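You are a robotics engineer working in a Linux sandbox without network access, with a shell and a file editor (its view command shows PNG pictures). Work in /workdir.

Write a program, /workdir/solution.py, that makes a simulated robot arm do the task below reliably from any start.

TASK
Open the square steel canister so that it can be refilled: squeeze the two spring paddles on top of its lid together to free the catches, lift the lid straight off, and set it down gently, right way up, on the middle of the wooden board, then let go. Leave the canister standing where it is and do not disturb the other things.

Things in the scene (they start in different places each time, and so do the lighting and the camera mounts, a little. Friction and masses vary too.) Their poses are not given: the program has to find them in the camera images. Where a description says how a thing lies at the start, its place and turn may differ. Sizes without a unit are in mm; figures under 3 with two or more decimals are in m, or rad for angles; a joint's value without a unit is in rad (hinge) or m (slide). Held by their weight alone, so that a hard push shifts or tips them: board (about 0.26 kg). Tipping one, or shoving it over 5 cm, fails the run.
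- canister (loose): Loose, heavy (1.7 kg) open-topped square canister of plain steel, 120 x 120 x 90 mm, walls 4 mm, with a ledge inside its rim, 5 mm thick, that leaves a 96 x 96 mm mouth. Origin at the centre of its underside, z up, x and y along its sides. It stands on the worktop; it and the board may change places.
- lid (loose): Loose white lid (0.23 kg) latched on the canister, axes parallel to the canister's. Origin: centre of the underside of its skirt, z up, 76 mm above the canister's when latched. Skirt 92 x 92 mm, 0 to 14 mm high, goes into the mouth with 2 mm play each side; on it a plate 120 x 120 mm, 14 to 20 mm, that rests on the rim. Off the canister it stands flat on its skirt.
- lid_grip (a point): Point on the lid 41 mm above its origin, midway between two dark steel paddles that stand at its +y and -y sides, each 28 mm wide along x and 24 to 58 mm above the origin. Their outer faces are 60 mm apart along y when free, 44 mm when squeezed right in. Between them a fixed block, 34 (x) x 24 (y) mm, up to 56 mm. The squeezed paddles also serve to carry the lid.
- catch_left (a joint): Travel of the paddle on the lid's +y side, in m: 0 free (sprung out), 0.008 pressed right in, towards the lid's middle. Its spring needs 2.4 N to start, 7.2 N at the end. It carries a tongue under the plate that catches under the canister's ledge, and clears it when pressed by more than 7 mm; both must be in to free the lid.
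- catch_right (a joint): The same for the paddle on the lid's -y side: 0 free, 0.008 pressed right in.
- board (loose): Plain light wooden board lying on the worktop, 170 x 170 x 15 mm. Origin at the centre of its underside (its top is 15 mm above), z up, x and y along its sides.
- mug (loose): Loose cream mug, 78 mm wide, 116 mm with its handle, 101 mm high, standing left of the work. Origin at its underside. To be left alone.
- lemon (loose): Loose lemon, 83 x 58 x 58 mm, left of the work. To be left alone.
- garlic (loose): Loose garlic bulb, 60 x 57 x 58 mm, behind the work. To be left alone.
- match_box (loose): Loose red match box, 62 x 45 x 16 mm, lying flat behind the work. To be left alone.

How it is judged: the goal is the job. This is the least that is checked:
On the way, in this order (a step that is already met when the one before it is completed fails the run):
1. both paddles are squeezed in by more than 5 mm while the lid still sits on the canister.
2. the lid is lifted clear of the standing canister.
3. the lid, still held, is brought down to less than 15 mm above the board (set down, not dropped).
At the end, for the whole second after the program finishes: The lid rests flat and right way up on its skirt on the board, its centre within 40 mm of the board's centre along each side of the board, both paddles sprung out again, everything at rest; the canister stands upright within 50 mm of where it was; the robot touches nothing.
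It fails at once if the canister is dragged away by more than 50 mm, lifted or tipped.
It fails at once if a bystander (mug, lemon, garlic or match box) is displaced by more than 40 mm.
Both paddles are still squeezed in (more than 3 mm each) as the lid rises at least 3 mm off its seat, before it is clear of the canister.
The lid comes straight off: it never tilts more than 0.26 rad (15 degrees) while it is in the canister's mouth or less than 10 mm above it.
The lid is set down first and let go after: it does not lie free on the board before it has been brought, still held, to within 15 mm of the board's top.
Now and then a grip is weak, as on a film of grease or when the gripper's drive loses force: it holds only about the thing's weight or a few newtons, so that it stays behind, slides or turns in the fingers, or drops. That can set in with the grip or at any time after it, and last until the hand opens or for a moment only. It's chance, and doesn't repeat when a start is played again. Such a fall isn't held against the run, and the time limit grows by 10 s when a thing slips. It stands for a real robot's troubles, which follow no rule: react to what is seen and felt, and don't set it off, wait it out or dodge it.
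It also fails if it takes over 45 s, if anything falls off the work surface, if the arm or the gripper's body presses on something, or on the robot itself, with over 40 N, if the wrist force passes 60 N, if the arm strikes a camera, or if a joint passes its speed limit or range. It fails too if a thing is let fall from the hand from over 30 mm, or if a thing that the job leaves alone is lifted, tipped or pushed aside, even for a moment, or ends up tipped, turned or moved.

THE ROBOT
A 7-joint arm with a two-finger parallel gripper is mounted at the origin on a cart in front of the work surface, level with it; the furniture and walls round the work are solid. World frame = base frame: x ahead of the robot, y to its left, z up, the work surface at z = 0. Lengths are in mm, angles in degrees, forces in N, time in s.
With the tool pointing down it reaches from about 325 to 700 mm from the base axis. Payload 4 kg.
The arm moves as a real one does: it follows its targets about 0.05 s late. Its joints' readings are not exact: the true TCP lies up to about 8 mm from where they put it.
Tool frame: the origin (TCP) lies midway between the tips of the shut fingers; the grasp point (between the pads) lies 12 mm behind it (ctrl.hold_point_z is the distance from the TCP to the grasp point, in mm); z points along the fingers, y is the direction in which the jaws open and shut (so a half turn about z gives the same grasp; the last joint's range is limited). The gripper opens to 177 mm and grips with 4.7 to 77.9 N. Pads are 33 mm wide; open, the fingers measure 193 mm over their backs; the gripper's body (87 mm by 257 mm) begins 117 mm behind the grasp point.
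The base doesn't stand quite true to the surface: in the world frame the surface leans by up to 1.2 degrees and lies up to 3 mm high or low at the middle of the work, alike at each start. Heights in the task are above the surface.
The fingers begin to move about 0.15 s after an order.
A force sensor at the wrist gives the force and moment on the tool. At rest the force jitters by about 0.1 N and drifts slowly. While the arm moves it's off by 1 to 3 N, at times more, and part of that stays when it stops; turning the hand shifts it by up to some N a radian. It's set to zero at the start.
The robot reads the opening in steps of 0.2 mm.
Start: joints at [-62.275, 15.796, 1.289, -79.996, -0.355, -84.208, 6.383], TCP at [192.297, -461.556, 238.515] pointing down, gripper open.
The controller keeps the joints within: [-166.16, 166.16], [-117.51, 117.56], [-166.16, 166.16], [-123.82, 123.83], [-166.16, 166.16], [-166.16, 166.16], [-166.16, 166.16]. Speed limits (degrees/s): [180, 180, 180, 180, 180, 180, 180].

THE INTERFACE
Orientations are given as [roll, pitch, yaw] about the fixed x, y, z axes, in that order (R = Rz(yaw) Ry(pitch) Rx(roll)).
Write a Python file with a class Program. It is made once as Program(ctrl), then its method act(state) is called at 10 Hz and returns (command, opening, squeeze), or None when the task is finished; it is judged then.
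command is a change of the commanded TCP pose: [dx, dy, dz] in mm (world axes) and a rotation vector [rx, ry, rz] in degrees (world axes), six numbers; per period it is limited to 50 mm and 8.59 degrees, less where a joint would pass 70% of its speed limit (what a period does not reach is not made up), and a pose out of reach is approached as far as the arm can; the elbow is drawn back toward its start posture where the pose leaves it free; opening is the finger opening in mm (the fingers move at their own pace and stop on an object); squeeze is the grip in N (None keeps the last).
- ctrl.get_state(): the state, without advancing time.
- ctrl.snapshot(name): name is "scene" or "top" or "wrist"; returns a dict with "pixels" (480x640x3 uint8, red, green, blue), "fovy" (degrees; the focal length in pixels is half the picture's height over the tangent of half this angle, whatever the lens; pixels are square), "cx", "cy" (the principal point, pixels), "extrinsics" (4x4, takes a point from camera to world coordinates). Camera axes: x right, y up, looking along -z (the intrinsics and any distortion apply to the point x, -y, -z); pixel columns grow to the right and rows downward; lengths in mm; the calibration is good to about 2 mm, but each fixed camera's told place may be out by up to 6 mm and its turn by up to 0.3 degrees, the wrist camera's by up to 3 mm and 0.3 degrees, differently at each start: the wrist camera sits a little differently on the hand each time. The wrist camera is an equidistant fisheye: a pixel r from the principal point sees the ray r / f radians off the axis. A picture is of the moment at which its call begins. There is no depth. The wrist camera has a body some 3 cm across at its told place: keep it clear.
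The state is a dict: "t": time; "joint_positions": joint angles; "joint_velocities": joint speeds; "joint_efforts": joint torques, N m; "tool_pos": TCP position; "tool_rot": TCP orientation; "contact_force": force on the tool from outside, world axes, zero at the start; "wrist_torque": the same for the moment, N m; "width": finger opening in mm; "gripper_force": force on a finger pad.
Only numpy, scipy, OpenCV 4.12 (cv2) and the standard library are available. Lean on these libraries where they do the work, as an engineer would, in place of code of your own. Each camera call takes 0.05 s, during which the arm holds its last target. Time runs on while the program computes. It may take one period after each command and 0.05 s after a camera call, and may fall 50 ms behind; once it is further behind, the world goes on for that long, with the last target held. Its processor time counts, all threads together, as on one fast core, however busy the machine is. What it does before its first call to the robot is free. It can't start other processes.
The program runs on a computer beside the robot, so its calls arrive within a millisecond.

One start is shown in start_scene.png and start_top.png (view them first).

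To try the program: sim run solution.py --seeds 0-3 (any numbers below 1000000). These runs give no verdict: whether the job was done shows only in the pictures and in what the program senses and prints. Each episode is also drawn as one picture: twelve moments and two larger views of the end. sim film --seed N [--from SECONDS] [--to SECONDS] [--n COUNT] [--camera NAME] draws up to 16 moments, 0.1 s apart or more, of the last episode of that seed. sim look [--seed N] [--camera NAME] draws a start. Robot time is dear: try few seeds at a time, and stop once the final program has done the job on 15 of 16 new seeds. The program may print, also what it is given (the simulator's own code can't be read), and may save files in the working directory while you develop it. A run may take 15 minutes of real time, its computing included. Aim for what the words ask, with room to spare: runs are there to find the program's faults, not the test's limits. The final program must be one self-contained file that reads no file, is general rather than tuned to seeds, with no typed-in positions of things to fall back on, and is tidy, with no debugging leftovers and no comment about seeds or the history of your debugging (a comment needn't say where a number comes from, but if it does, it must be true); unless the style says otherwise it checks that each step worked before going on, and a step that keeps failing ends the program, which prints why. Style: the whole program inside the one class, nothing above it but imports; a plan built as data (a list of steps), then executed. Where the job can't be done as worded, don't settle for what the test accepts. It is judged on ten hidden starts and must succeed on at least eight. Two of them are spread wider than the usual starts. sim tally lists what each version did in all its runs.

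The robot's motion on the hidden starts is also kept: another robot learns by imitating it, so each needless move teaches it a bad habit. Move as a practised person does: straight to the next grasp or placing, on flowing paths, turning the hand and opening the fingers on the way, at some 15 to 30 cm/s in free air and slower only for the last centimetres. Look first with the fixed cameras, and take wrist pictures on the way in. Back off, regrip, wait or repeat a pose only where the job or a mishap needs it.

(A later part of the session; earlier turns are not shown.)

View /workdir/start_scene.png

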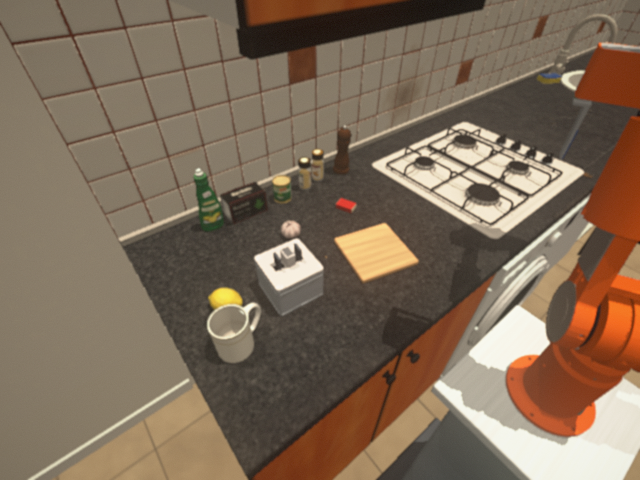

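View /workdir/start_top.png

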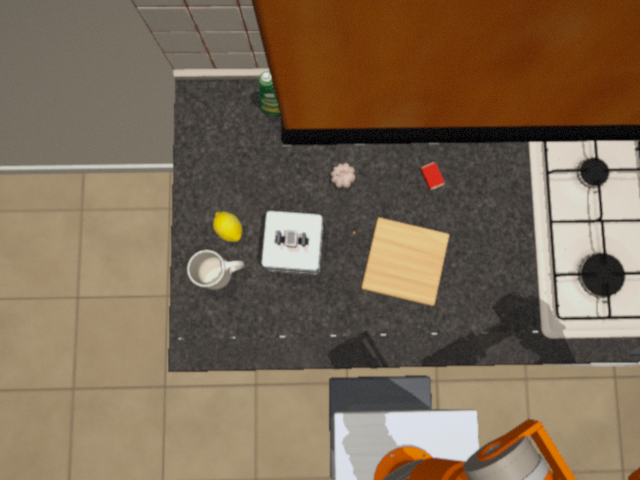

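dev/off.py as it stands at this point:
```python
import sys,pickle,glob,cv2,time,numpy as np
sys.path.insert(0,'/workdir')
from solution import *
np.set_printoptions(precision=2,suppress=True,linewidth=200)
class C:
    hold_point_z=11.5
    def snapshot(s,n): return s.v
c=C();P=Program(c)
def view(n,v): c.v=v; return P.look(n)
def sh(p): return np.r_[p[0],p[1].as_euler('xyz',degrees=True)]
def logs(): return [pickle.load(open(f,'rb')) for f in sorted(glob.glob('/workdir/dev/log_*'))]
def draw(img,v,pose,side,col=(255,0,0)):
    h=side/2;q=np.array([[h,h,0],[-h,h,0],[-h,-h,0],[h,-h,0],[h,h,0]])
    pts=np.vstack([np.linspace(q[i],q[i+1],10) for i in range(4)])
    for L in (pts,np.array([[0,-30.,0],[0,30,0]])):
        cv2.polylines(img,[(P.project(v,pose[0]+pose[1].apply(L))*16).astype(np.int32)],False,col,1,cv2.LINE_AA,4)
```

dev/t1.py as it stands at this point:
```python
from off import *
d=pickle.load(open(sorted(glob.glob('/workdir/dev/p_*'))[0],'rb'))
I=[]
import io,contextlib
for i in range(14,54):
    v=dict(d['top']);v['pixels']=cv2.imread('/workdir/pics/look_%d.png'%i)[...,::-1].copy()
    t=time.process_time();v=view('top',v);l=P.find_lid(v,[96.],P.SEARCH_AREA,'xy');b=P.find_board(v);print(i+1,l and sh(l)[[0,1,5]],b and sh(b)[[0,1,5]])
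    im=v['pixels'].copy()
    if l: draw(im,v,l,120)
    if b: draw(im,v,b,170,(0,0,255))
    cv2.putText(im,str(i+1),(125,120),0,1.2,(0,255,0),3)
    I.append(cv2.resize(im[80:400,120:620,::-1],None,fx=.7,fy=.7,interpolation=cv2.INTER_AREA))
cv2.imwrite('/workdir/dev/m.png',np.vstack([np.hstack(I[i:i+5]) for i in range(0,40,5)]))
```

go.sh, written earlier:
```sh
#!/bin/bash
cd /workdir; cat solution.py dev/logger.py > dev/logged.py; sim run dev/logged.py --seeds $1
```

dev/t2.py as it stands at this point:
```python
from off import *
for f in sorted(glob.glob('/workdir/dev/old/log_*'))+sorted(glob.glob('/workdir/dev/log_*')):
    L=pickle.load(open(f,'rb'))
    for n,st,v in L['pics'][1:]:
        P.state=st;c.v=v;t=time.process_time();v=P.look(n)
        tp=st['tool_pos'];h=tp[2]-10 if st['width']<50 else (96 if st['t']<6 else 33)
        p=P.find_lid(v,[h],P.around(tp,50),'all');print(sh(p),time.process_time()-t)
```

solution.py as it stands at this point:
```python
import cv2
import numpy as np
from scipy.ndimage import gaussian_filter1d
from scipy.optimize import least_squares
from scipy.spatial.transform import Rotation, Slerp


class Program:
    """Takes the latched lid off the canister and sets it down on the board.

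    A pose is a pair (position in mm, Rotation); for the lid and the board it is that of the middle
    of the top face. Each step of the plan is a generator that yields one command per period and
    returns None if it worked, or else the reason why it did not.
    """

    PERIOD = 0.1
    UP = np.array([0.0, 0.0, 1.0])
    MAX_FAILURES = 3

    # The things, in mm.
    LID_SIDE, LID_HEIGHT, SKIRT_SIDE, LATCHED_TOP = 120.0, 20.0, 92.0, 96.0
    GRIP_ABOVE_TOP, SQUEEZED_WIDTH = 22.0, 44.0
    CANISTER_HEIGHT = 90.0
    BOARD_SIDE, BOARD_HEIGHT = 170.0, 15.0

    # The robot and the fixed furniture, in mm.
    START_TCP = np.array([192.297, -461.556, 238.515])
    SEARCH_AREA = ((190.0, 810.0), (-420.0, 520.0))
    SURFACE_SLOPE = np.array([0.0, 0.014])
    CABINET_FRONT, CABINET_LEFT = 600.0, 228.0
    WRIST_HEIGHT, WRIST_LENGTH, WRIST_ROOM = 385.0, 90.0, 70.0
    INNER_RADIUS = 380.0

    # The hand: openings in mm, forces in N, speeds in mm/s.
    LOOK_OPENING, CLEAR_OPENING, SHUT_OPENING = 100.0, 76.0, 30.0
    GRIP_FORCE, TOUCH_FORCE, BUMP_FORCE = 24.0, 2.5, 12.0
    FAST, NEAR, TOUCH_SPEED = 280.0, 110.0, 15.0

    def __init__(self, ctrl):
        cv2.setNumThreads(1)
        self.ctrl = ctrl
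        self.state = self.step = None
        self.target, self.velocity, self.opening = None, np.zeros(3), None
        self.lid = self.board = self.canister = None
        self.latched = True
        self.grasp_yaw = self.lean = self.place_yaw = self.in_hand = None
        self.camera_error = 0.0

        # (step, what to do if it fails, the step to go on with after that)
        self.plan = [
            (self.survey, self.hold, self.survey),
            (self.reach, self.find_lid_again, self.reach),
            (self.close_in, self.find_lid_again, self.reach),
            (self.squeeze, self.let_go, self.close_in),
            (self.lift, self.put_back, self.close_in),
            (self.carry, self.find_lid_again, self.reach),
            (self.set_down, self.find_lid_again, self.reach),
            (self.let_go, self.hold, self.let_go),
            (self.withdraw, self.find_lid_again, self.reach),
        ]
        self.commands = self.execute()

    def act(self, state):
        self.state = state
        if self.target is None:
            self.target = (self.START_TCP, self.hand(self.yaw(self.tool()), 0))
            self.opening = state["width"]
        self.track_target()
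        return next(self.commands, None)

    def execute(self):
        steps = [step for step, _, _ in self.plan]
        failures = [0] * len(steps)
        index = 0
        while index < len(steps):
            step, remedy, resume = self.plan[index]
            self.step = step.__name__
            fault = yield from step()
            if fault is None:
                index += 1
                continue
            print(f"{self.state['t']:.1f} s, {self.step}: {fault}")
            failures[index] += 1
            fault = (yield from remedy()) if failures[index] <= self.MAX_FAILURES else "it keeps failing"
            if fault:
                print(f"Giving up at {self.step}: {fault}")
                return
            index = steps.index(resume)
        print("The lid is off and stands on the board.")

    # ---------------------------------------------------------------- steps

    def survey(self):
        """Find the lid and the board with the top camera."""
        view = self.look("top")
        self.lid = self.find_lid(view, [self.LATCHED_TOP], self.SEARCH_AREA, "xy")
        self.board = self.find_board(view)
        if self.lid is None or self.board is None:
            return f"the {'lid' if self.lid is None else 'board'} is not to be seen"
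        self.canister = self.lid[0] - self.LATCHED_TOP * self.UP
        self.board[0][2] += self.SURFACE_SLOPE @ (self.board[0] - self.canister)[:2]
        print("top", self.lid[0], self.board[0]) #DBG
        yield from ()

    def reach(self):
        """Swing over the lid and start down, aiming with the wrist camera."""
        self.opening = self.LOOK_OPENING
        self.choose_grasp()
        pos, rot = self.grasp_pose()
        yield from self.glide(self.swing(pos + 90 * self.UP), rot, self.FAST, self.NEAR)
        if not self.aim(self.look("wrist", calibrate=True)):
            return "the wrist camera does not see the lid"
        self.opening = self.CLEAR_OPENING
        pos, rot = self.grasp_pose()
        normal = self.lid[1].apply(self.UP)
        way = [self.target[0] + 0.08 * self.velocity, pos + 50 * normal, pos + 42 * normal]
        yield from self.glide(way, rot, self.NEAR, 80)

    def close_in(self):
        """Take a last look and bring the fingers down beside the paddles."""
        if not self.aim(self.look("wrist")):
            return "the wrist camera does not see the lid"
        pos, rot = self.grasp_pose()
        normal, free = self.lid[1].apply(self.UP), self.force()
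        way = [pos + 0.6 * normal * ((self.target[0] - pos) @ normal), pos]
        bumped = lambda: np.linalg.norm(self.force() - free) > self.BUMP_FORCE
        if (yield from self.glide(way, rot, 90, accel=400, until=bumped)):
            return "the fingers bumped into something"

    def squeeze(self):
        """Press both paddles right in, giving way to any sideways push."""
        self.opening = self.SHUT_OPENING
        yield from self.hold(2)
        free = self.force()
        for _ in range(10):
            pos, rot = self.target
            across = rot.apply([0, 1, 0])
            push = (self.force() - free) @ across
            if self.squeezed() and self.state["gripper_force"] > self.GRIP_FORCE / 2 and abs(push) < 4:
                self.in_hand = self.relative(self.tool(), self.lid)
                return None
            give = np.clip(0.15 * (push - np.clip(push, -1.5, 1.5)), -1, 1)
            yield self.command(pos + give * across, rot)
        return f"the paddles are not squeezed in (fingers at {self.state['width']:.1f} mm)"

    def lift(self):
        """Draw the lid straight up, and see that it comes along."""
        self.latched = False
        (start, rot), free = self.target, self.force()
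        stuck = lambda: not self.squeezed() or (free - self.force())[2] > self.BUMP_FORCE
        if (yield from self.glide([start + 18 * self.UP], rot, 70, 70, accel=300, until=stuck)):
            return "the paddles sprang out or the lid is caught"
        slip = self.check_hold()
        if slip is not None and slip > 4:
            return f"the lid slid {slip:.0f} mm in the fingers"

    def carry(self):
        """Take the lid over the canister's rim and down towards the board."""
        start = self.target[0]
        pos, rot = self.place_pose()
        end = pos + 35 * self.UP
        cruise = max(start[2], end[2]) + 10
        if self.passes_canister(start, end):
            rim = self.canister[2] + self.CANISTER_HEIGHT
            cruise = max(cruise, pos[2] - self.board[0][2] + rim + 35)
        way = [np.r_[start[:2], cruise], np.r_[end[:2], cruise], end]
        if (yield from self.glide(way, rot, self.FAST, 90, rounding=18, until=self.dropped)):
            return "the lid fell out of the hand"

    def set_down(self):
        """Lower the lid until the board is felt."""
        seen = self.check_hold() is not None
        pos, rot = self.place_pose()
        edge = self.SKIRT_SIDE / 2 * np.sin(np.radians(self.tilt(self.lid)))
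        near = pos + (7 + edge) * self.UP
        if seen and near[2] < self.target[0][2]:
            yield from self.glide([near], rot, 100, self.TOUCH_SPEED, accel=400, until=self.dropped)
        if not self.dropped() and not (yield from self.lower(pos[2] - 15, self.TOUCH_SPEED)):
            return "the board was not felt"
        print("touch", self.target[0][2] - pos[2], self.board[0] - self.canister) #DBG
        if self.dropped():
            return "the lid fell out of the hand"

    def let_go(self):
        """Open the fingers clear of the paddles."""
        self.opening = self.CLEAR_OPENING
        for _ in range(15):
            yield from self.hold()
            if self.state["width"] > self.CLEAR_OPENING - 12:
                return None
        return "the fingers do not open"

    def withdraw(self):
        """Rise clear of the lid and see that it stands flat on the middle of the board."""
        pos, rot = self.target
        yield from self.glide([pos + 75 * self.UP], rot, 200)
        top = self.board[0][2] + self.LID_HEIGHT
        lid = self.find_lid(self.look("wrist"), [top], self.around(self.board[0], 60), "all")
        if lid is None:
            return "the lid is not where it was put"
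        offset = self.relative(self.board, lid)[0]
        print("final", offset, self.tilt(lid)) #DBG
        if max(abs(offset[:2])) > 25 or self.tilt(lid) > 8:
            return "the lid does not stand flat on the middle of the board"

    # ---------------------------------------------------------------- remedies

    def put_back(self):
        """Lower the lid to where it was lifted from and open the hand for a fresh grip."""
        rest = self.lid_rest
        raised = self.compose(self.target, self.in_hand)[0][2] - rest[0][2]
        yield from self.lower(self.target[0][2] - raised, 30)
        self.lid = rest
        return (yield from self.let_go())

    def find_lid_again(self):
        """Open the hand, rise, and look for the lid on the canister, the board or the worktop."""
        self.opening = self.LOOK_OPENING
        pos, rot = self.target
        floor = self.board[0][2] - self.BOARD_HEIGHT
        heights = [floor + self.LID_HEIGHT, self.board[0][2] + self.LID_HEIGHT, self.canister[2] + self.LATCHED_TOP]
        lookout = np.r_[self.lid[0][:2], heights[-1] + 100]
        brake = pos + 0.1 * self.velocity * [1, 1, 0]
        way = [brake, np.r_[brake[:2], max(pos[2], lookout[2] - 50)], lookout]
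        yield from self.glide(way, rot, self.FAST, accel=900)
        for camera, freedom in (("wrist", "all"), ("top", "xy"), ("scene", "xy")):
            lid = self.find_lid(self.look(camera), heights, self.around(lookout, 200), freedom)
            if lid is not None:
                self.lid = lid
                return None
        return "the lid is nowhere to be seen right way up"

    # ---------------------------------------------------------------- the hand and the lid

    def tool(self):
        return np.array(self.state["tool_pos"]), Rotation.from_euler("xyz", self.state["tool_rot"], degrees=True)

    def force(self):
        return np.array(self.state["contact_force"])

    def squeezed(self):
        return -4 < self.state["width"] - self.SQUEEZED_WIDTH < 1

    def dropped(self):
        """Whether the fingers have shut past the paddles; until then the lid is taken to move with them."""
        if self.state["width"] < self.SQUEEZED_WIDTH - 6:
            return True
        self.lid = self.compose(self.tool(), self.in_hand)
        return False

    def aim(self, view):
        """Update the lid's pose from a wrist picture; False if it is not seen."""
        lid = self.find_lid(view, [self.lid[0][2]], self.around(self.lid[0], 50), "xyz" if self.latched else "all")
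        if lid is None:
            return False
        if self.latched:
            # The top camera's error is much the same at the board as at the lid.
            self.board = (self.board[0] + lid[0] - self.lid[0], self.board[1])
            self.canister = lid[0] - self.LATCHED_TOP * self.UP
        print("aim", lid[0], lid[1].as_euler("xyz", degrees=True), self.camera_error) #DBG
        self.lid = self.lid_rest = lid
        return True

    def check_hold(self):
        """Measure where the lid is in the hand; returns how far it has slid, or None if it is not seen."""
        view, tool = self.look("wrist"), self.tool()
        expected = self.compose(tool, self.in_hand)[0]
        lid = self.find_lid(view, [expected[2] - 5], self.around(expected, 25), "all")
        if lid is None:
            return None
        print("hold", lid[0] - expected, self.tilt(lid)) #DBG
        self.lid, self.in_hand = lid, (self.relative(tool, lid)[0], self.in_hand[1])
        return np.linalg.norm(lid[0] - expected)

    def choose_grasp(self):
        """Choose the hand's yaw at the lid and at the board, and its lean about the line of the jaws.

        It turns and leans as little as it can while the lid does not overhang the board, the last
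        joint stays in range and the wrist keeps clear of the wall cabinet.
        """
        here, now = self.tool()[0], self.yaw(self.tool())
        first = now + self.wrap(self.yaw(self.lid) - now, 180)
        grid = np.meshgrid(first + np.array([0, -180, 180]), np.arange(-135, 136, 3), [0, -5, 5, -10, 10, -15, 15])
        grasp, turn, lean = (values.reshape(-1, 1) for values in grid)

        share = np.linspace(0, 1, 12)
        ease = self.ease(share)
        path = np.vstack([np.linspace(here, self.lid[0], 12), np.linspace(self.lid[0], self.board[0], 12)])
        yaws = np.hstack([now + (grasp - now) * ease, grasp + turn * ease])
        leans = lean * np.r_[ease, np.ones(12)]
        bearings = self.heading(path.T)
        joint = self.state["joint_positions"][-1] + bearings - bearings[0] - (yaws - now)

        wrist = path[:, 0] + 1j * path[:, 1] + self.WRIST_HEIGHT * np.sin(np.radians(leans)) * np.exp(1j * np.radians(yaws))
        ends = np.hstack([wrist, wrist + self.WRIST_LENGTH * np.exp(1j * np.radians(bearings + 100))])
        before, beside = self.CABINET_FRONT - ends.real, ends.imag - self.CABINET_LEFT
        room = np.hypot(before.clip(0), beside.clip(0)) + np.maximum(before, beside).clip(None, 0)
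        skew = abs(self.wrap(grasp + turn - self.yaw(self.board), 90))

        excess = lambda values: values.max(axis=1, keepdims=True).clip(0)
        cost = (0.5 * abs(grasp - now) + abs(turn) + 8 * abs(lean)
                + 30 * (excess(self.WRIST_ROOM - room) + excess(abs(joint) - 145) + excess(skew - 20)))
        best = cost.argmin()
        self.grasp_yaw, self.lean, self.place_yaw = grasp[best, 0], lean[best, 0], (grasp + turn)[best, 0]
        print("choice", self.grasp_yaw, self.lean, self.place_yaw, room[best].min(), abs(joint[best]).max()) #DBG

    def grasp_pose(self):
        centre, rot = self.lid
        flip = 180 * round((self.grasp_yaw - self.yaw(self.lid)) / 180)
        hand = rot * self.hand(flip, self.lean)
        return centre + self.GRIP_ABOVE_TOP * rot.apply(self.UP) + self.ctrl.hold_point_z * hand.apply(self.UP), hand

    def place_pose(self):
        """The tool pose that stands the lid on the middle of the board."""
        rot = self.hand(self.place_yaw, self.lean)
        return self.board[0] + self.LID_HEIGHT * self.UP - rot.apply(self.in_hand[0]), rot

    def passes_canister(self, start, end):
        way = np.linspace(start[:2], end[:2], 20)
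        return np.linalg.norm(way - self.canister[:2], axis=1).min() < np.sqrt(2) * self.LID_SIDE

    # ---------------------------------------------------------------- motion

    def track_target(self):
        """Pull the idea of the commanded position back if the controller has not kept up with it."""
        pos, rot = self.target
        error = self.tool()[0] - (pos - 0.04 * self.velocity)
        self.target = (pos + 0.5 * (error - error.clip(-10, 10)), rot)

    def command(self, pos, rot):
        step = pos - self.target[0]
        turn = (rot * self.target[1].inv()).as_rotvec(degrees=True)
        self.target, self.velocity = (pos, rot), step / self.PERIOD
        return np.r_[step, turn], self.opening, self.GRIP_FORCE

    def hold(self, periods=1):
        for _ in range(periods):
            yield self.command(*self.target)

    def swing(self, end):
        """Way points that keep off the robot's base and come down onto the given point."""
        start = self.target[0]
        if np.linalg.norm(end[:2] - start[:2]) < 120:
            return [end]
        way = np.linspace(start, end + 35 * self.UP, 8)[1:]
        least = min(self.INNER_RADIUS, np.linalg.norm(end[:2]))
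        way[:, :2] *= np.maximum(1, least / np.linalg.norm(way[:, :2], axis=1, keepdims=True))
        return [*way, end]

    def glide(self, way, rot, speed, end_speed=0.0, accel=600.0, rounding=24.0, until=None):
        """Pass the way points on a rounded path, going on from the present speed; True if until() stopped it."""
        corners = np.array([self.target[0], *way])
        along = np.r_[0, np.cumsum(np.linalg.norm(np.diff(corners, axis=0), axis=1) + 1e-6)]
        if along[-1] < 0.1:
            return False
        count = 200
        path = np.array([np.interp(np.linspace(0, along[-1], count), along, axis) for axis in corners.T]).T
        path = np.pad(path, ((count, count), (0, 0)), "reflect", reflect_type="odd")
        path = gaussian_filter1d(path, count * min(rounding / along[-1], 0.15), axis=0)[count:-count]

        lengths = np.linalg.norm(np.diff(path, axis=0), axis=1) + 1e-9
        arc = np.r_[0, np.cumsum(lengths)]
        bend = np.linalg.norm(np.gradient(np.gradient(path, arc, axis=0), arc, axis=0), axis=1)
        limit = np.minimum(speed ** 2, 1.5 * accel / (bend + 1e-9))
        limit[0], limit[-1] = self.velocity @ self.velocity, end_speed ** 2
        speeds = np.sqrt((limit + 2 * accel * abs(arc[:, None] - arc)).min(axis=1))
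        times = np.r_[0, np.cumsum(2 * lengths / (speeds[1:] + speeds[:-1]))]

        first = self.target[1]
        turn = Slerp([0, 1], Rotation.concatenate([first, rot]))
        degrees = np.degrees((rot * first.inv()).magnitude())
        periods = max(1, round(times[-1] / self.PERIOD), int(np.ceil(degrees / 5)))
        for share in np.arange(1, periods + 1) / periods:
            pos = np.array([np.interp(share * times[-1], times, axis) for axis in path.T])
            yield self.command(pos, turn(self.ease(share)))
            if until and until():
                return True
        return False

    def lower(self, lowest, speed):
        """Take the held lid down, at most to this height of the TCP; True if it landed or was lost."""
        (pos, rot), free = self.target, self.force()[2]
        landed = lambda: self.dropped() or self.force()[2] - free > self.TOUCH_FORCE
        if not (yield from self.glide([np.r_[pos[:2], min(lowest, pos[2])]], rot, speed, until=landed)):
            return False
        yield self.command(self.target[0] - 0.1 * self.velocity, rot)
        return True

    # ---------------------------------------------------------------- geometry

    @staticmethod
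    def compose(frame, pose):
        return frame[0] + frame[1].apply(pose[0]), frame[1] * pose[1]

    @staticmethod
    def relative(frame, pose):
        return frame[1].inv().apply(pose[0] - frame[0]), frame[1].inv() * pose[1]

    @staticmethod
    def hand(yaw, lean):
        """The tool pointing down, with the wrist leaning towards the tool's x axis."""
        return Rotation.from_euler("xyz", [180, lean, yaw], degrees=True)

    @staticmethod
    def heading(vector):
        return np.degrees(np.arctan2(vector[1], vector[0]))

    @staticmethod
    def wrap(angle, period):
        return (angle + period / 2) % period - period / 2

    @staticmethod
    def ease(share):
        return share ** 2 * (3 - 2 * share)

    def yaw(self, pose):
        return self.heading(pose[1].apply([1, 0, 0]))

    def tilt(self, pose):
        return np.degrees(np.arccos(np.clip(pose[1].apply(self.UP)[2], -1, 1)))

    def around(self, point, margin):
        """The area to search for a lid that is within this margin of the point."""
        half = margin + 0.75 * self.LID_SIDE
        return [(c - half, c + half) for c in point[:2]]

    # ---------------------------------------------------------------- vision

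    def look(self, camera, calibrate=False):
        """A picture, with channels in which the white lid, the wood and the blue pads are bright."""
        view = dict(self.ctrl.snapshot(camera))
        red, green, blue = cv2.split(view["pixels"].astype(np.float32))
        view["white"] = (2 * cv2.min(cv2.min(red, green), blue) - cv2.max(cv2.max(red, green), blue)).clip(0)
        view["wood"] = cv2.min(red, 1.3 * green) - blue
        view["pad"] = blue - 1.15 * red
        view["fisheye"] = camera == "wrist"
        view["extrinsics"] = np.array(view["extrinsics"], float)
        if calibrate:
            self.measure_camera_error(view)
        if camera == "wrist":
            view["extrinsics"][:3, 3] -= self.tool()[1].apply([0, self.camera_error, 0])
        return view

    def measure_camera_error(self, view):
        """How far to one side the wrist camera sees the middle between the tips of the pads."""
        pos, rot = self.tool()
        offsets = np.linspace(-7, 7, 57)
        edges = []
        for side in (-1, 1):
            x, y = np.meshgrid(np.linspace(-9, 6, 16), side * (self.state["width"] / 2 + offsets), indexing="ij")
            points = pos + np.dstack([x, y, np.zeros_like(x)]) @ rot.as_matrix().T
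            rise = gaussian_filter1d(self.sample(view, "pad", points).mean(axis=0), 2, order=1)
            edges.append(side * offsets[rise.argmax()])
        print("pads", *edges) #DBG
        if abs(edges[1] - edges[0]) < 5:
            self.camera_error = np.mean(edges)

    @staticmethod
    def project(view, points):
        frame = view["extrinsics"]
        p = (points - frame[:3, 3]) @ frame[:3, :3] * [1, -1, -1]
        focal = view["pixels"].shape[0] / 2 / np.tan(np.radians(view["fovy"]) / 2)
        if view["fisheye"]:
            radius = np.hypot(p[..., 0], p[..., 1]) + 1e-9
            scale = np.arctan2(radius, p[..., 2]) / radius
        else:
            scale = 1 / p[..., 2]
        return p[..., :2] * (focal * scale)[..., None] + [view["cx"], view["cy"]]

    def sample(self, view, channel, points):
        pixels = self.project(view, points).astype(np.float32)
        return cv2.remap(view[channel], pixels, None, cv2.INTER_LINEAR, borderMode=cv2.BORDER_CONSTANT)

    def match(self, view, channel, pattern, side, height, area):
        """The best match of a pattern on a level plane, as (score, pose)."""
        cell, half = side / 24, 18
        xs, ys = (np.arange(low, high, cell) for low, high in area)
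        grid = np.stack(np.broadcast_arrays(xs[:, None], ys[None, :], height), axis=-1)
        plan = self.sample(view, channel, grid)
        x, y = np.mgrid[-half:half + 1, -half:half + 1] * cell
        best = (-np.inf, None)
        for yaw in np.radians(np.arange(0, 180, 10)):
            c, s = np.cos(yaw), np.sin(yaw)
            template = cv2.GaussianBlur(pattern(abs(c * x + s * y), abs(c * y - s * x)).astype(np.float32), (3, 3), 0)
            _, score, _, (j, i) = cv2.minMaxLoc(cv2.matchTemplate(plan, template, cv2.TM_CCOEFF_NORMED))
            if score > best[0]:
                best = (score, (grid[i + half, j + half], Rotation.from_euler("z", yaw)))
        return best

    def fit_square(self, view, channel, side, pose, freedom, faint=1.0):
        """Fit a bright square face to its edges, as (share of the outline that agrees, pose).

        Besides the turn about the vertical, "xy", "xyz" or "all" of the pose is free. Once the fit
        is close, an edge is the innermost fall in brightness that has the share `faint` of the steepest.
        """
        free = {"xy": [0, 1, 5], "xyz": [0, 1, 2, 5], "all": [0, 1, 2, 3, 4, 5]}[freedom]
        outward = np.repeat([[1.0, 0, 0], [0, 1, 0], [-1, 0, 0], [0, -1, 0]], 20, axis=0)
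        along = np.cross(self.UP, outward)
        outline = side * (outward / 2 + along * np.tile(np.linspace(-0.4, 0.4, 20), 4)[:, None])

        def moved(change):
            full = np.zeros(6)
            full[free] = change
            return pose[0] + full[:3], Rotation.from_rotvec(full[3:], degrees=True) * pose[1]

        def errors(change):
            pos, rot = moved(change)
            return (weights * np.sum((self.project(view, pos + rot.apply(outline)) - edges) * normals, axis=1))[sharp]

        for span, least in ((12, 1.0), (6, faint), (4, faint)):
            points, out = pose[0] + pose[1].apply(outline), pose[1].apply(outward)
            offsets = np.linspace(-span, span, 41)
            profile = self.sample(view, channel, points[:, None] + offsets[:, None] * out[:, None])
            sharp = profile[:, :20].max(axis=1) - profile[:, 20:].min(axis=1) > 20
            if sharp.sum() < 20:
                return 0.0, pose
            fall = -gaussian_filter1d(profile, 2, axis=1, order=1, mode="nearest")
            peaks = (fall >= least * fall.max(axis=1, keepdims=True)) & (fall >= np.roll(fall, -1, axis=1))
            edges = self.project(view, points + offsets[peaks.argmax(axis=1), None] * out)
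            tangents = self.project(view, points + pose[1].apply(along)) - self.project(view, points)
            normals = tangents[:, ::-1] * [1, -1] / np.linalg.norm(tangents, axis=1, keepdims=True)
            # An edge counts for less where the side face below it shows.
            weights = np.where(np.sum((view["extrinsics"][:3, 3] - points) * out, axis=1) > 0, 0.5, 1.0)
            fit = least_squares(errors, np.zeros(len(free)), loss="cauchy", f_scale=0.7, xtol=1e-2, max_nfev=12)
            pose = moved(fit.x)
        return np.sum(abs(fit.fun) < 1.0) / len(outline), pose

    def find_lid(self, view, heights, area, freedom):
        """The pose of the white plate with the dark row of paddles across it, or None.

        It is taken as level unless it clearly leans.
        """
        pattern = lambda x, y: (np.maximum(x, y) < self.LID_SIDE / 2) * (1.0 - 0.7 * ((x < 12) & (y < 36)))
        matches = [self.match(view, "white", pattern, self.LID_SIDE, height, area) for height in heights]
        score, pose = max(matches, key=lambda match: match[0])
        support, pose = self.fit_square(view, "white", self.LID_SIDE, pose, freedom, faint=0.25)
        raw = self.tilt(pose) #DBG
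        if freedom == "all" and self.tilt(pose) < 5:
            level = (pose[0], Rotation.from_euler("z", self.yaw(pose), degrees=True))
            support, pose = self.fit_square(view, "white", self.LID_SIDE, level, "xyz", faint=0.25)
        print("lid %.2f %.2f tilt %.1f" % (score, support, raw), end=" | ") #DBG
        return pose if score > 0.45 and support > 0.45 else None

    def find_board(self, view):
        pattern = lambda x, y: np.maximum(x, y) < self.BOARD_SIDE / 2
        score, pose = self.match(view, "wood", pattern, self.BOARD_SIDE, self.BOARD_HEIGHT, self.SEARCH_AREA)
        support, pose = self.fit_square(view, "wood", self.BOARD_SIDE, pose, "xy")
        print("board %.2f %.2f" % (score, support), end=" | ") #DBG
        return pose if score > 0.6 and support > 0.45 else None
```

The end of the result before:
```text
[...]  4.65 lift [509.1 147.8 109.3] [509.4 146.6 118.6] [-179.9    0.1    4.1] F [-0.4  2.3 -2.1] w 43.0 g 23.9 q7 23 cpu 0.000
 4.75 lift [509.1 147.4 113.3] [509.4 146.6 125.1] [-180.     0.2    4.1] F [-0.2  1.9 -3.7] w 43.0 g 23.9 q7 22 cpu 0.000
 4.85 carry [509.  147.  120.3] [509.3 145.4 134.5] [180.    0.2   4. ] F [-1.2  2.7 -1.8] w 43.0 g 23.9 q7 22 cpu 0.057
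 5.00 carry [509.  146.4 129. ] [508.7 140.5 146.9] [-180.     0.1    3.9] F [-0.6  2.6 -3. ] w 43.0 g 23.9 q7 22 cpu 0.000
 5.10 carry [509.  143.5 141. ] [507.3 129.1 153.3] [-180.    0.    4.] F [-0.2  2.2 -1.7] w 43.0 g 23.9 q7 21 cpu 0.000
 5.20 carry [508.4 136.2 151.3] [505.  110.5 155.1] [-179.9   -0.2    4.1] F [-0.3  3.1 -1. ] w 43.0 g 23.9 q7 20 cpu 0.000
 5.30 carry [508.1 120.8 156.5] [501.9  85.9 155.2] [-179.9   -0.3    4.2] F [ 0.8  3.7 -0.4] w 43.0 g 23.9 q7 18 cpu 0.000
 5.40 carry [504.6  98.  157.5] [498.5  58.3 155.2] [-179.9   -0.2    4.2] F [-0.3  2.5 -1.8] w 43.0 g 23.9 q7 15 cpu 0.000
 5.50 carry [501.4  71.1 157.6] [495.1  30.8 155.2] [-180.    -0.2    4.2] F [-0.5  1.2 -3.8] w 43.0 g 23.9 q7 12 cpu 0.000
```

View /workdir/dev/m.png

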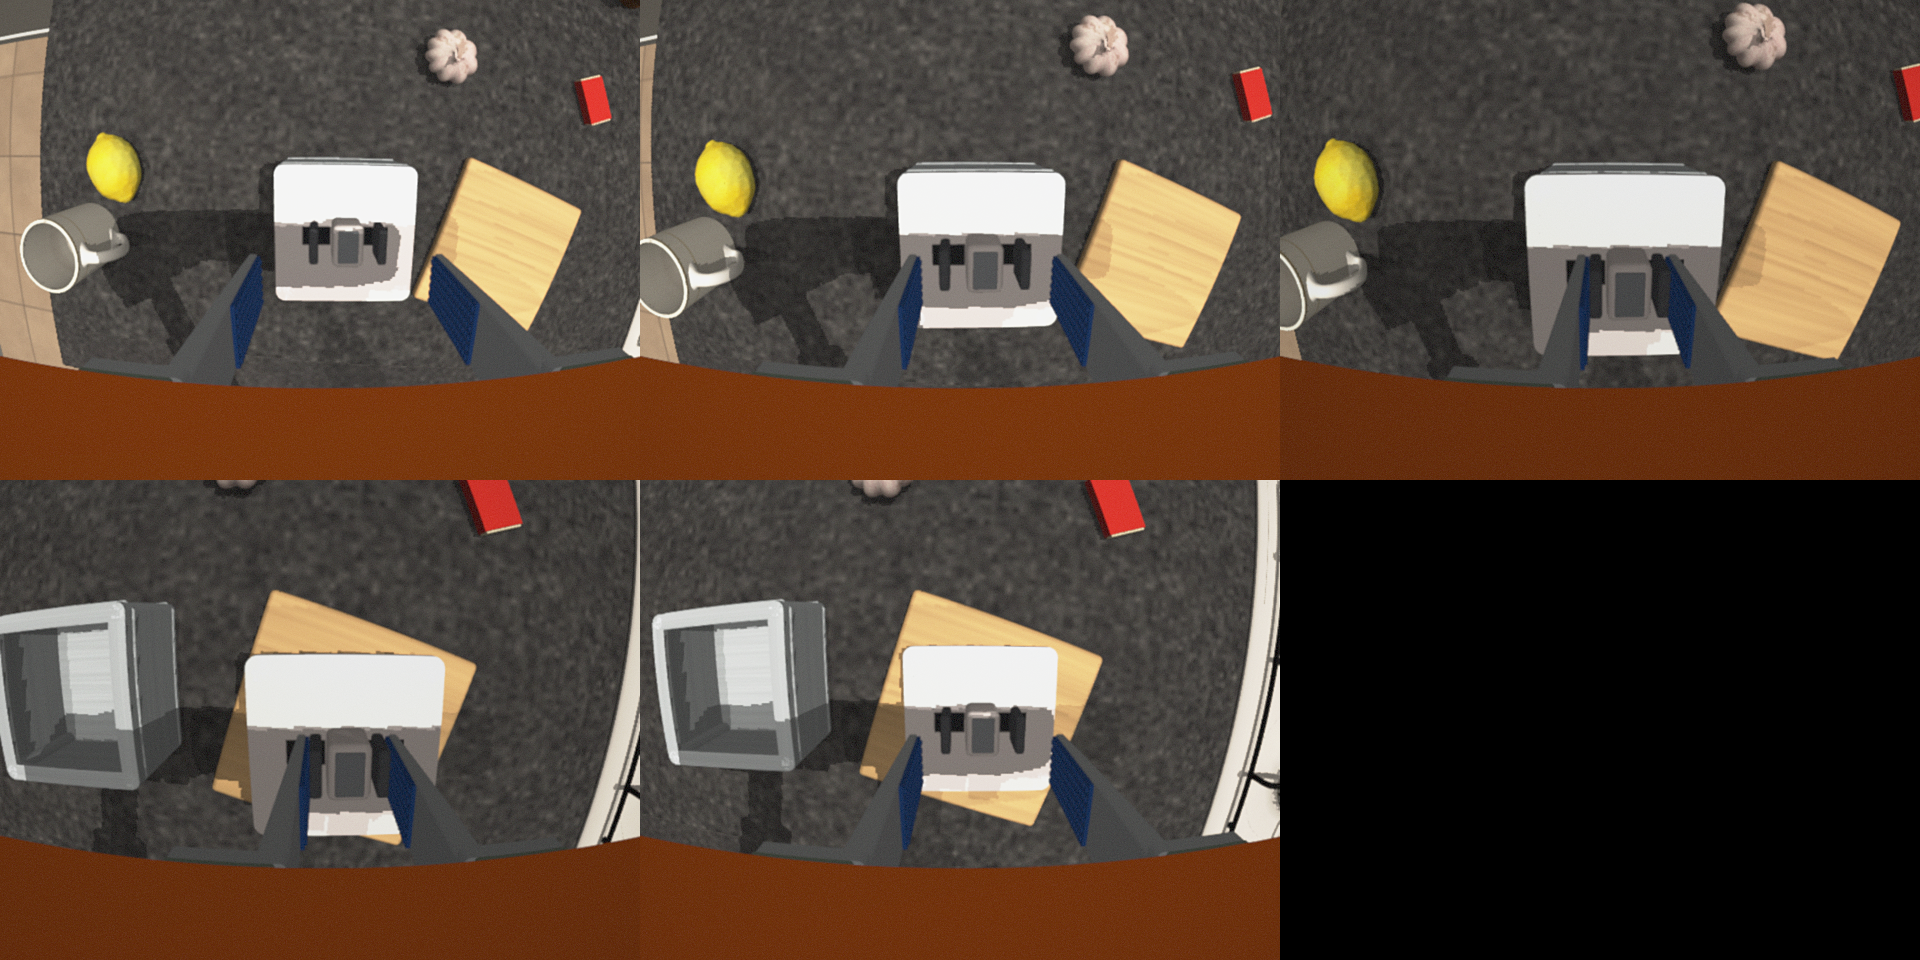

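```bash
cd /workdir; mv dev/log_* dev/old/; python3 - <<'E'
s=open('solution.py').read()
s=s.replace("return np.linalg.norm(lid[0] - expected)","return expected[2] - lid[0][2]")
s=s.replace("returns how far it has slid, or","returns how far it has slid down, or")
open('solution.py','w').write(s)
E
dev/go.sh 15-22
```

```text
seed 15: ran (9.2 s)
  peaks (forces smoothed over 0.04 s; joint_speed as a share of its limit): {'wrist_N': 5.38, 'joint_speed': 0.47}
  printed:
    lid 0.96 1.00 tilt 0.0 | board 0.97 0.99 | top [ 459.6 -172.1   96. ] [477.  126.6  19.2]
    choice -127.33225962232817 0 -115.33225962232817 123.03929671672591 136.48572680163235
    pads -2.75 0.25
    lid 0.89 0.96 tilt 0.0 | aim [ 462.  -181.5   94.7] [ 0.  0. 52.] -1.25
    lid 0.77 0.80 tilt 0.0 | aim [ 461.8 -181.8   94.5] [ 0.   0.  51.9] -1.25
    lid 0.67 0.80 tilt 0.7 | hold [-0.   0.1  0.5] 0.0
    lid 0.70 0.85 tilt 1.5 | hold [-0.  -0.2  0.2] 0.0
    touch 1.0728043783888026 [ 17.3 298.7  19.2]
    lid 0.83 0.82 tilt 2.0 | final [ 0.1  0.  21.2] 0.0
    The lid is off and stands on the board.
seed 16: ran (10.8 s)
  peaks (forces smoothed over 0.04 s; joint_speed as a share of its limit): {'wrist_N': 5.69, 'joint_speed': 0.2}
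  printed:
    lid 0.96 1.00 tilt 0.0 | board 0.97 1.00 | top [402.2 240.6  96. ] [ 445.7 -178.1    9.1]
    choice -42.1095015842466 0 -54.1095015842466 135.95821996903305 79.28114143245541
    pads 1.75 2.75
    lid 0.86 0.96 tilt 0.0 | aim [408.6 244.   99.8] [  0.    0.  137.6] 2.25
    lid 0.75 0.79 tilt 0.0 | aim [408.6 244.1  99.4] [  0.    0.  137.6] 2.25
    lid 0.69 0.84 tilt 1.6 | hold [-0.2  0.2 -0. ] 0.0
    lid 0.72 0.82 tilt 1.6 | hold [ 0.3 -0.2  0. ] 0.0
    touch 1.0728043783887884 [  43.4 -418.7    9.1]
    lid 0.84 0.93 tilt 1.3 | final [-0.6 -0.1 21.2] 0.0
    The lid is off and stands on the board.
seed 17: ran (9.8 s)
  peaks (forces smoothed over 0.04 s; joint_speed as a share of its limit): {'wrist_N': 6.67, 'joint_speed': 0.23}
  printed:
    lid 0.79 0.99 tilt 0.0 | board 0.97 1.00 | top [ 503.6 -204.3   96. ] [446.5 204.4  20.7]
    choice 32.11559075285564 0 23.11559075285564 77.57201004533749 49.0881689543209
    pads -0.0 3.5
    lid 0.61 0.93 tilt 0.0 | aim [ 511.3 -214.4   94.4] [ 0.   0.  31.6] 1.75
    lid 0.54 0.72 tilt 0.0 | aim [ 511.4 -214.1   94.2] [ 0.   0.  31.7] 1.75
    lid 0.53 0.78 tilt 1.1 | hold [-0.4  1.7  0.3] 0.0
    lid 0.69 0.85 tilt 1.0 | hold [0.3 0.  0.1] 0.0
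    touch -0.40580626541036224 [-57.1 408.7  20.7]
    lid 0.77 0.90 tilt 1.4 | final [-0.1 -0.2 19.9] 0.0
    The lid is off and stands on the board.
seed 18: ran (10.8 s)
  peaks (forces smoothed over 0.04 s; joint_speed as a share of its limit): {'wrist_N': 5.13, 'joint_speed': 0.26}
  printed:
    lid 0.97 1.00 tilt 0.0 | board 0.97 1.00 | top [477.7 214.4  96. ] [ 381.6 -174.3    9.6]
    choice -77.88970880798225 0 -77.88970880798225 122.34548911889021 108.34821962779475
    pads 0.5 3.75
    lid 0.76 0.99 tilt 0.0 | aim [480.3 207.6 100.9] [  0.    0.  101.2] 2.125
    lid 0.68 0.80 tilt 0.0 | aim [480.3 207.9 100.3] [  0.    0.  101.2] 2.125
    lid 0.54 0.84 tilt 1.5 | hold [-1.2  0.5  0.4] 0.0
    lid 0.54 0.84 tilt 1.9 | hold [-0.   0.2 -0.7] 0.0
    touch -0.40580626541038356 [ -96.  -388.7    9.6]
    lid 0.70 0.93 tilt 1.4 | final [-0.1 -0.2 19.8] 0.0
    The lid is off and stands on the board.
seed 19: ran (10.5 s)
  peaks (forces smoothed over 0.04 s; joint_speed as a share of its limit): {'wrist_N': 5.24, 'joint_speed': 0.18}
  printed:
    lid 0.95 1.00 tilt 0.0 | board 0.97 1.00 | top [472.7 243.8  96. ] [489.9 -75.5  10.5]
    choice -42.740473720693544 0 -69.74047372069354 110.05426774161293 76.30753604138073
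    pads -1.0 1.0
    lid 0.83 0.93 tilt 0.0 | aim [474.5 232.8  98.1] [  0.    0.  136.5] 0.0
    lid 0.76 0.75 tilt 0.0 | aim [474.2 232.4  98.5] [  0.    0.  136.9] 0.0
    lid 0.65 0.84 tilt 1.6 | hold [-1.5  1.1 -0. ] 0.0
    lid 0.70 0.84 tilt 2.1 | hold [ 0.1 -0.1  0.1] 0.0
    touch 1.0728043783887813 [  17.3 -319.3   10.5]
    lid 0.81 0.91 tilt 1.8 | final [ 0.  -0.1 21.5] 0.0
    The lid is off and stands on the board.
seed 20: ran (10.5 s)
  peaks (forces smoothed over 0.04 s; joint_speed as a share of its limit): {'wrist_N': 5.08, 'joint_speed': 0.26}
  printed:
    lid 0.92 0.99 tilt 0.0 | board 0.94 1.00 | top [517.7 178.4  96. ] [ 409.8 -147.6   10.4]
    choice -76.20742145037363 0 -76.20742145037363 82.25928492503374 101.50918726576344
    pads 0.75 3.0
    lid 0.85 0.99 tilt 0.0 | aim [523.2 180.8  99.8] [  0.    0.  103.3] 1.875
    lid 0.77 0.78 tilt 0.0 | aim [523.1 180.8  99.3] [  0.    0.  103.4] 1.875
    lid 0.69 0.79 tilt 2.3 | hold [ 0.  -1.9  0.5] 0.0
    lid 0.71 0.84 tilt 1.7 | hold [ 0.1  0.2 -0.2] 0.0
    touch -0.40580626541038356 [-107.9 -326.    10.4]
    lid 0.83 0.93 tilt 1.6 | final [-0.2  0.1 19.9] 0.0
    The lid is off and stands on the board.
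seed 21: ran (10.1 s)
  peaks (forces smoothed over 0.04 s; joint_speed as a share of its limit): {'wrist_N': 12.81, 'joint_speed': 0.22}
  printed:
    lid 0.95 0.97 tilt 0.0 | board 0.84 1.00 | top [ 518.7 -139.2   96. ] [416.2 258.6  20.6]
    choice 41.906624727258645 0 53.906624727258645 73.37215255077467 52.070312725266255
    pads 0.75 3.5
    lid 0.87 1.00 tilt 0.0 | aim [ 516.  -149.2   95.4] [ 0.   0.  41.6] 2.125
    lid 0.75 0.79 tilt 0.0 | aim [ 515.8 -149.1   94.6] [ 0.   0.  41.5] 2.125
    lid 0.63 0.84 tilt 1.2 | hold [-0.5  1.4  0.1] 0.0
    lid 0.66 0.85 tilt 0.7 | hold [ 0.1  0.1 -0.1] 0.0
    touch -1.884416909209527 [-102.6  397.8   20.6]
    lid 0.81 0.80 tilt 1.7 | final [-0.5 -0.3 18.7] 0.0
    The lid is off and stands on the board.
seed 22: ran (11.3 s)
  peaks (forces smoothed over 0.04 s; joint_speed as a share of its limit): {'wrist_N': 8.19, 'joint_speed': 0.26}
  printed:
    lid 0.95 1.00 tilt 0.0 | board 0.95 1.00 | top [562.6 270.2  96. ] [ 495.8 -154.4    9.1]
    choice -17.640430696522884 -5 -2.640430696522884 76.73455534879395 49.576536960404866
    pads 1.0 3.0
    lid 0.85 1.00 tilt 0.0 | aim [566.6 267.5 100.5] [  0.    0.  162.3] 2.0
    lid 0.75 0.76 tilt 0.0 | aim [566.1 267.6  99.6] [  0.    0.  162.7] 2.0
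    lid 0.68 0.85 tilt 0.6 | hold [ 0.5  1.3 -0.2] 0.0
    lid 0.64 0.84 tilt 1.6 | hold [-0.1  0.1 -0.5] 0.0
    touch -1.8844169092095413 [ -66.8 -424.5    9.1]
    lid 0.79 0.78 tilt 2.3 | final [ 0.3 -1.  19. ] 0.0
    The lid is off and stands on the board.
seed 15 drawn, picture: /workdir/pics/film_17_15.png
seed 16 drawn, picture: /workdir/pics/film_17_16.png
seed 17 drawn, picture: /workdir/pics/film_17_17.png
seed 18 drawn, picture: /workdir/pics/film_17_18.png
seed 19 drawn, picture: /workdir/pics/film_17_19.png
seed 20 drawn, picture: /workdir/pics/film_17_20.png
seed 21 drawn, picture: /workdir/pics/film_17_21.png
seed 22 drawn, picture: /workdir/pics/film_17_22.png
8 run
```

```bash
cd /workdir; mv dev/log_* dev/old/; python3 - <<'E'
s=open('solution.py').read()
def rep(a,b):
    global s
    assert s.count(a)==1,a
    s=s.replace(a,b)
rep('''lid = self.find_lid(self.look("wrist"), [top], self.around(self.board[0], 60), "all")''','''lid = self.track_lid(self.look("wrist"), (np.r_[self.lid[0][:2], top], self.lid[1]), "all")''')
rep('''lid = self.find_lid(view, [self.lid[0][2]], self.around(self.lid[0], 50), "xyz" if self.latched else "all")''','''lid = self.track_lid(view, self.lid, "xyz" if self.latched else "all")''')
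rep('''        expected = self.compose(tool, self.in_hand)[0]
        lid = self.find_lid(view, [expected[2] - 5], self.around(expected, 25), "all")
''','''        expected, rot = self.compose(tool, self.in_hand)
        lid = self.track_lid(view, (expected - 5 * self.UP, rot), "all")
''')
rep("def match(self, view, channel, pattern, side, height, area):","def match(self, view, channel, pattern, side, height, area, yaws):")
rep("np.radians(np.arange(0, 180, 10))","np.radians(yaws)")
rep("self.BOARD_HEIGHT, self.SEARCH_AREA)","self.BOARD_HEIGHT, self.SEARCH_AREA, range(0, 90, 10))")
rep("plan = self.sample(view, channel, grid)","plan = np.sqrt(self.sample(view, channel, grid).clip(0) + 10)")
i=s.index("    def find_lid(self");j=s.index("    def find_board")
s=s[:i]+'''    def lid_pattern(self, x, y):
        """The white plate with the dark row of paddles across it."""
        return (np.maximum(x, y) < self.LID_SIDE / 2) * (1.0 - 0.7 * ((x < 12) & (y < 36)))

    def fit_lid(self, view, pose, freedom):
        """The lid's pose from its edges, or None. It is taken as level unless it clearly leans."""
        support, pose = self.fit_square(view, "white", self.LID_SIDE, pose, freedom, faint=0.25)
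        raw = self.tilt(pose) #DBG
        if freedom == "all" and self.tilt(pose) < 5:
            level = (pose[0], Rotation.from_euler("z", self.yaw(pose), degrees=True))
            support, pose = self.fit_square(view, "white", self.LID_SIDE, level, "xyz", faint=0.25)
        print("sup %.2f tilt %.1f" % (support, raw), end=" | ") #DBG
        return pose if support > 0.45 else None

    def find_lid(self, view, heights, area, freedom):
        """Search an area for the lid, at any turn and at each of these heights."""
        matches = [self.match(view, "white", self.lid_pattern, self.LID_SIDE, height, area, range(0, 180, 10))
                   for height in heights]
        score, pose = max(matches, key=lambda match: match[0])
        print("find", [(round(m[0], 2), m[1][0]) for m in matches], end=" ") #DBG
        return self.fit_lid(view, pose, freedom) if score > 0.5 else None

    def track_lid(self, view, pose, freedom):
        """Look for the lid close to the pose it is thought to have."""
        yaws = self.yaw(pose) + np.array([0, -8, 8])
        score, pose = self.match(view, "white", self.lid_pattern, self.LID_SIDE, pose[0][2], self.around(pose[0], 45), yaws)
        print("track %.2f" % score, end=" ") #DBG
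        return self.fit_lid(view, pose, freedom) if score > 0.3 else None

'''+s[j:]
open('solution.py','w').write(s)
E
cat > dev/t2.py <<'E'
from off import *
import io,contextlib
for f in sorted(glob.glob('/workdir/dev/old/log_*'))[3:]:
    L=pickle.load(open(f,'rb'));out=[]
    for n,st,v in L['pics']:
        P.state=st;c.v=v;v=P.look(n)
        tp=st['tool_pos'];h=tp[2]-10 if st['width']<50 else (96 if st['t']<6 else 33)
        A=P.SEARCH_AREA if n=='top' else P.around(tp,200)
        s,p=P.match(v,'white',P.lid_pattern,120,h,A,range(0,180,10))
        s2,_=P.match(v,'white',P.lid_pattern,120,h,P.around(p[0],10),[P.yaw(p)+90])
        out.append('%.2f/%.2f d%3.0f'%(s,s2,np.linalg.norm((p[0]-tp)[:2])))
    print(*out,sep='  ')
E
python3 dev/t2.py; python3 dev/t1.py | awk '{print $2,$8,$9,$10}' | paste - - - -
cat > dev/inject.py <<'E'


_Logged = Program
class Program(_Logged):
    t0 = None; done = False
    def act(s, st):
        r = super().act(st)
        if r is None or s.done: return r
        if s.t0 is None and s.step == STEP: s.t0 = st['t']
        if s.t0 is None or st['t'] < s.t0 + DELAY - .01: return r
        if r[1] > 60: s.done = True; return r
        if KIND == 'weak': return r[0], r[1], 4.7
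        if st['t'] < s.t0 + DELAY + .25: return r[0], 64, r[2]
        return r
E
cat > dev/inj.sh <<'E'
#!/bin/bash
cd /workdir; (cat solution.py dev/logger.py dev/inject.py; echo "KIND,STEP,DELAY='$2','$3',$4") > dev/injected.py; sim run dev/injected.py --seeds $1
E
chmod +x dev/inj.sh; dev/inj.sh 23 weak lift 0; dev/inj.sh 24 drop carry 0.7
```

```text
0.92/0.86 d407  0.77/0.71 d 11  0.62/0.57 d  0  0.60/0.54 d  0  0.64/0.59 d  0  0.68/0.63 d  5
0.95/0.90 d497  0.86/0.79 d 11  0.68/0.62 d  5  0.68/0.61 d  0  0.69/0.62 d  5  0.75/0.69 d  5
0.94/0.88 d686  0.77/0.71 d 11  0.65/0.58 d  5  0.61/0.54 d  7  0.63/0.56 d  5  0.74/0.69 d  7
0.78/0.73 d404  0.63/0.59 d 14  0.53/0.51 d226  0.54/0.53 d210  0.67/0.62 d  0  0.77/0.74 d  5
0.96/0.90 d729  0.87/0.83 d 10  0.74/0.72 d  5  0.69/0.67 d  7  0.72/0.69 d  0  0.84/0.81 d  0
0.96/0.91 d730  0.76/0.71 d 10  0.61/0.57 d  0  0.55/0.52 d212  0.54/0.53 d200  0.72/0.68 d  0
0.95/0.89 d392  0.90/0.86 d 15  0.74/0.71 d  5  0.65/0.61 d  5  0.67/0.64 d  5  0.83/0.79 d  0
0.95/0.89 d756  0.84/0.78 d 16  0.76/0.70 d  5  0.62/0.57 d  7  0.68/0.61 d  0  0.82/0.77 d  0
0.94/0.86 d456  0.86/0.81 d 16  0.72/0.66 d  0  0.59/0.59 d176  0.62/0.55 d  0  0.79/0.75 d  7
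0.91/0.88 d715  0.84/0.80 d  5  0.72/0.69 d  5  0.66/0.63 d  5  0.67/0.64 d  5  0.79/0.76 d  5
0.92/0.86 d816  0.83/0.78 d  5  0.69/0.64 d  0  0.65/0.59 d  0  0.59/0.54 d  0  0.76/0.71 d  5
[(0.95, 1.00 tilt 0.0	[(0.96, tilt 0.0 |	[(0.79, 0.99 tilt 0.0	[(0.97, tilt 0.0 |
[(0.97, tilt 0.0 |	[(0.92, tilt 0.0 |	[(0.95, 1.00 tilt 0.0	[(0.93, tilt 0.0 |
[(0.89, 0.99 tilt 0.0	[(0.94, tilt 0.0 |	[(0.87, 1.00 tilt 0.0	[(0.97, tilt 0.0 |
[(0.94, tilt 0.0 |	[(0.96, tilt 0.0 |	[(0.96, tilt 0.0 |	[(0.93, 1.00 tilt 0.0
[(0.93, tilt 0.0 |	[(0.97, tilt 0.0 |	[(0.96, tilt 0.0 |	[(0.95, 1.00 tilt 0.0
[(0.97, tilt 0.0 |	[(0.96, 1.00 tilt 0.0	[(0.96, tilt 0.0 |	[(0.95, 0.99 tilt 0.0
[(0.96, tilt 0.0 |	[(0.95, tilt 0.0 |	[(0.97, tilt 0.0 |	[(0.82, 1.00 tilt 0.0
[(0.85, 0.99 tilt 0.0	[(0.73, 0.99 tilt 0.0	[(0.9, 1.00 tilt 0.0	[(0.95, 1.00 tilt 0.0
[(0.96, tilt 0.0 |	[(0.96, 1.00 tilt 0.0	[(0.95, tilt 0.0 |	[(0.94, tilt 0.0 |
[(0.94, tilt 0.0 |	[(0.91, tilt 0.0 |	[(0.97, tilt 0.0 |	[(0.96, tilt 0.0 |
seed 23: ran (10.75 s)
  peaks (forces smoothed over 0.04 s; joint_speed as a share of its limit): {'wrist_N': 5.15, 'joint_speed': 0.25}
  printed:
    find [(0.87, array([ 490., -175.,   96.]))] sup 0.97 tilt 0.0 | board 0.97 1.00 | top [ 492.9 -179.8   96. ] [493.5 262.8  21.2]
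    choice 23.268740684033844 0 5.268740684033844 91.4202423865292 38.66064881437734
    pads 0.5 3.75
    track 0.89 sup 0.99 tilt 0.0 | aim [ 493.  -183.8   94.4] [ 0.   0.  23.5] 2.125
    track 0.75 sup 0.81 tilt 0.0 | aim [ 493.2 -183.4   94.7] [ 0.   0.  23.5] 2.125
    3.6 s, lift: the paddles sprang out or the lid is caught
    track 0.64 sup 0.80 tilt 1.3 | aim [ 494.  -182.2   94.5] [ 0.   0.  23.2] 2.125
    track 0.63 sup 0.75 tilt 1.1 | hold [0.3 0.  0.2] 0.0
    track 0.66 sup 0.86 tilt 0.9 | hold [0.6 0.  0.6] 0.0
    touch 1.0728043783887955 [  0.6 442.6  21.2]
    track 0.82 sup 0.91 tilt 1.0 | final [-0.5  0.4 21. ] 0.0
    The lid is off and stands on the board.
seed 23 drawn, picture: /workdir/pics/film_18_23.png
1 run
seed 24: ran (15.1 s)
  peaks (forces smoothed over 0.04 s; joint_speed as a share of its limit): {'wrist_N': 8.67, 'joint_speed': 0.36}
  printed:
    find [(0.94, array([395., 265.,  96.]))] sup 0.93 tilt 0.0 | board 0.96 1.00 | top [394.3 265.3  96. ] [419.2 -40.   10.7]
    choice -97.75211902525787 0 -97.75211902525787 180.8203771642468 137.97205459245714
    pads -2.25 0.25
    track 0.84 sup 0.93 tilt 0.0 | aim [403.9 251.4  99.4] [ 0.   0.  81.4] -1.0
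    track 0.72 sup 0.76 tilt 0.0 | aim [403.6 251.9  97.9] [ 0.   0.  81.7] -1.0
    track 0.59 sup 0.84 tilt 1.4 | hold [-0.6  0.7 -0.2] 0.0
    6.6 s, carry: the lid fell out of the hand
    find [(0.87, array([423.2,  91.1,  17.6])), (0.86, array([423.2,  86.1,  32.6])), (0.69, array([423.2,  71.1,  97.9]))] sup 1.00 tilt 1.4 | choice -112.77365014324079 0 -112.77365014324079 171.48072422931233 131.14913141469214
    pads -2.0 0.25
    track 0.85 sup 1.00 tilt 0.8 | aim [424.4  90.2  20.9] [ 0.   0.  67.1] -0.875
    track 0.72 sup 0.76 tilt 0.6 | aim [424.2  90.5  20.6] [ 0.   0.  67.3] -0.875
    track 0.60 sup 0.82 tilt 0.6 | hold [ 0.4 -0.  -0.8] 0.0
    track 0.60 sup 0.84 tilt 1.3 | hold [ 0.3  0.2 -0.6] 0.0
    touch -0.40580626541038356 [  24.9 -305.4   10.7]
    track 0.78 sup 0.85 tilt 2.4 | final [-0.  -0.4 20.1] 0.0
    The lid is off and stands on the board.
seed 24 drawn, picture: /workdir/pics/film_19_24.png
1 run
```

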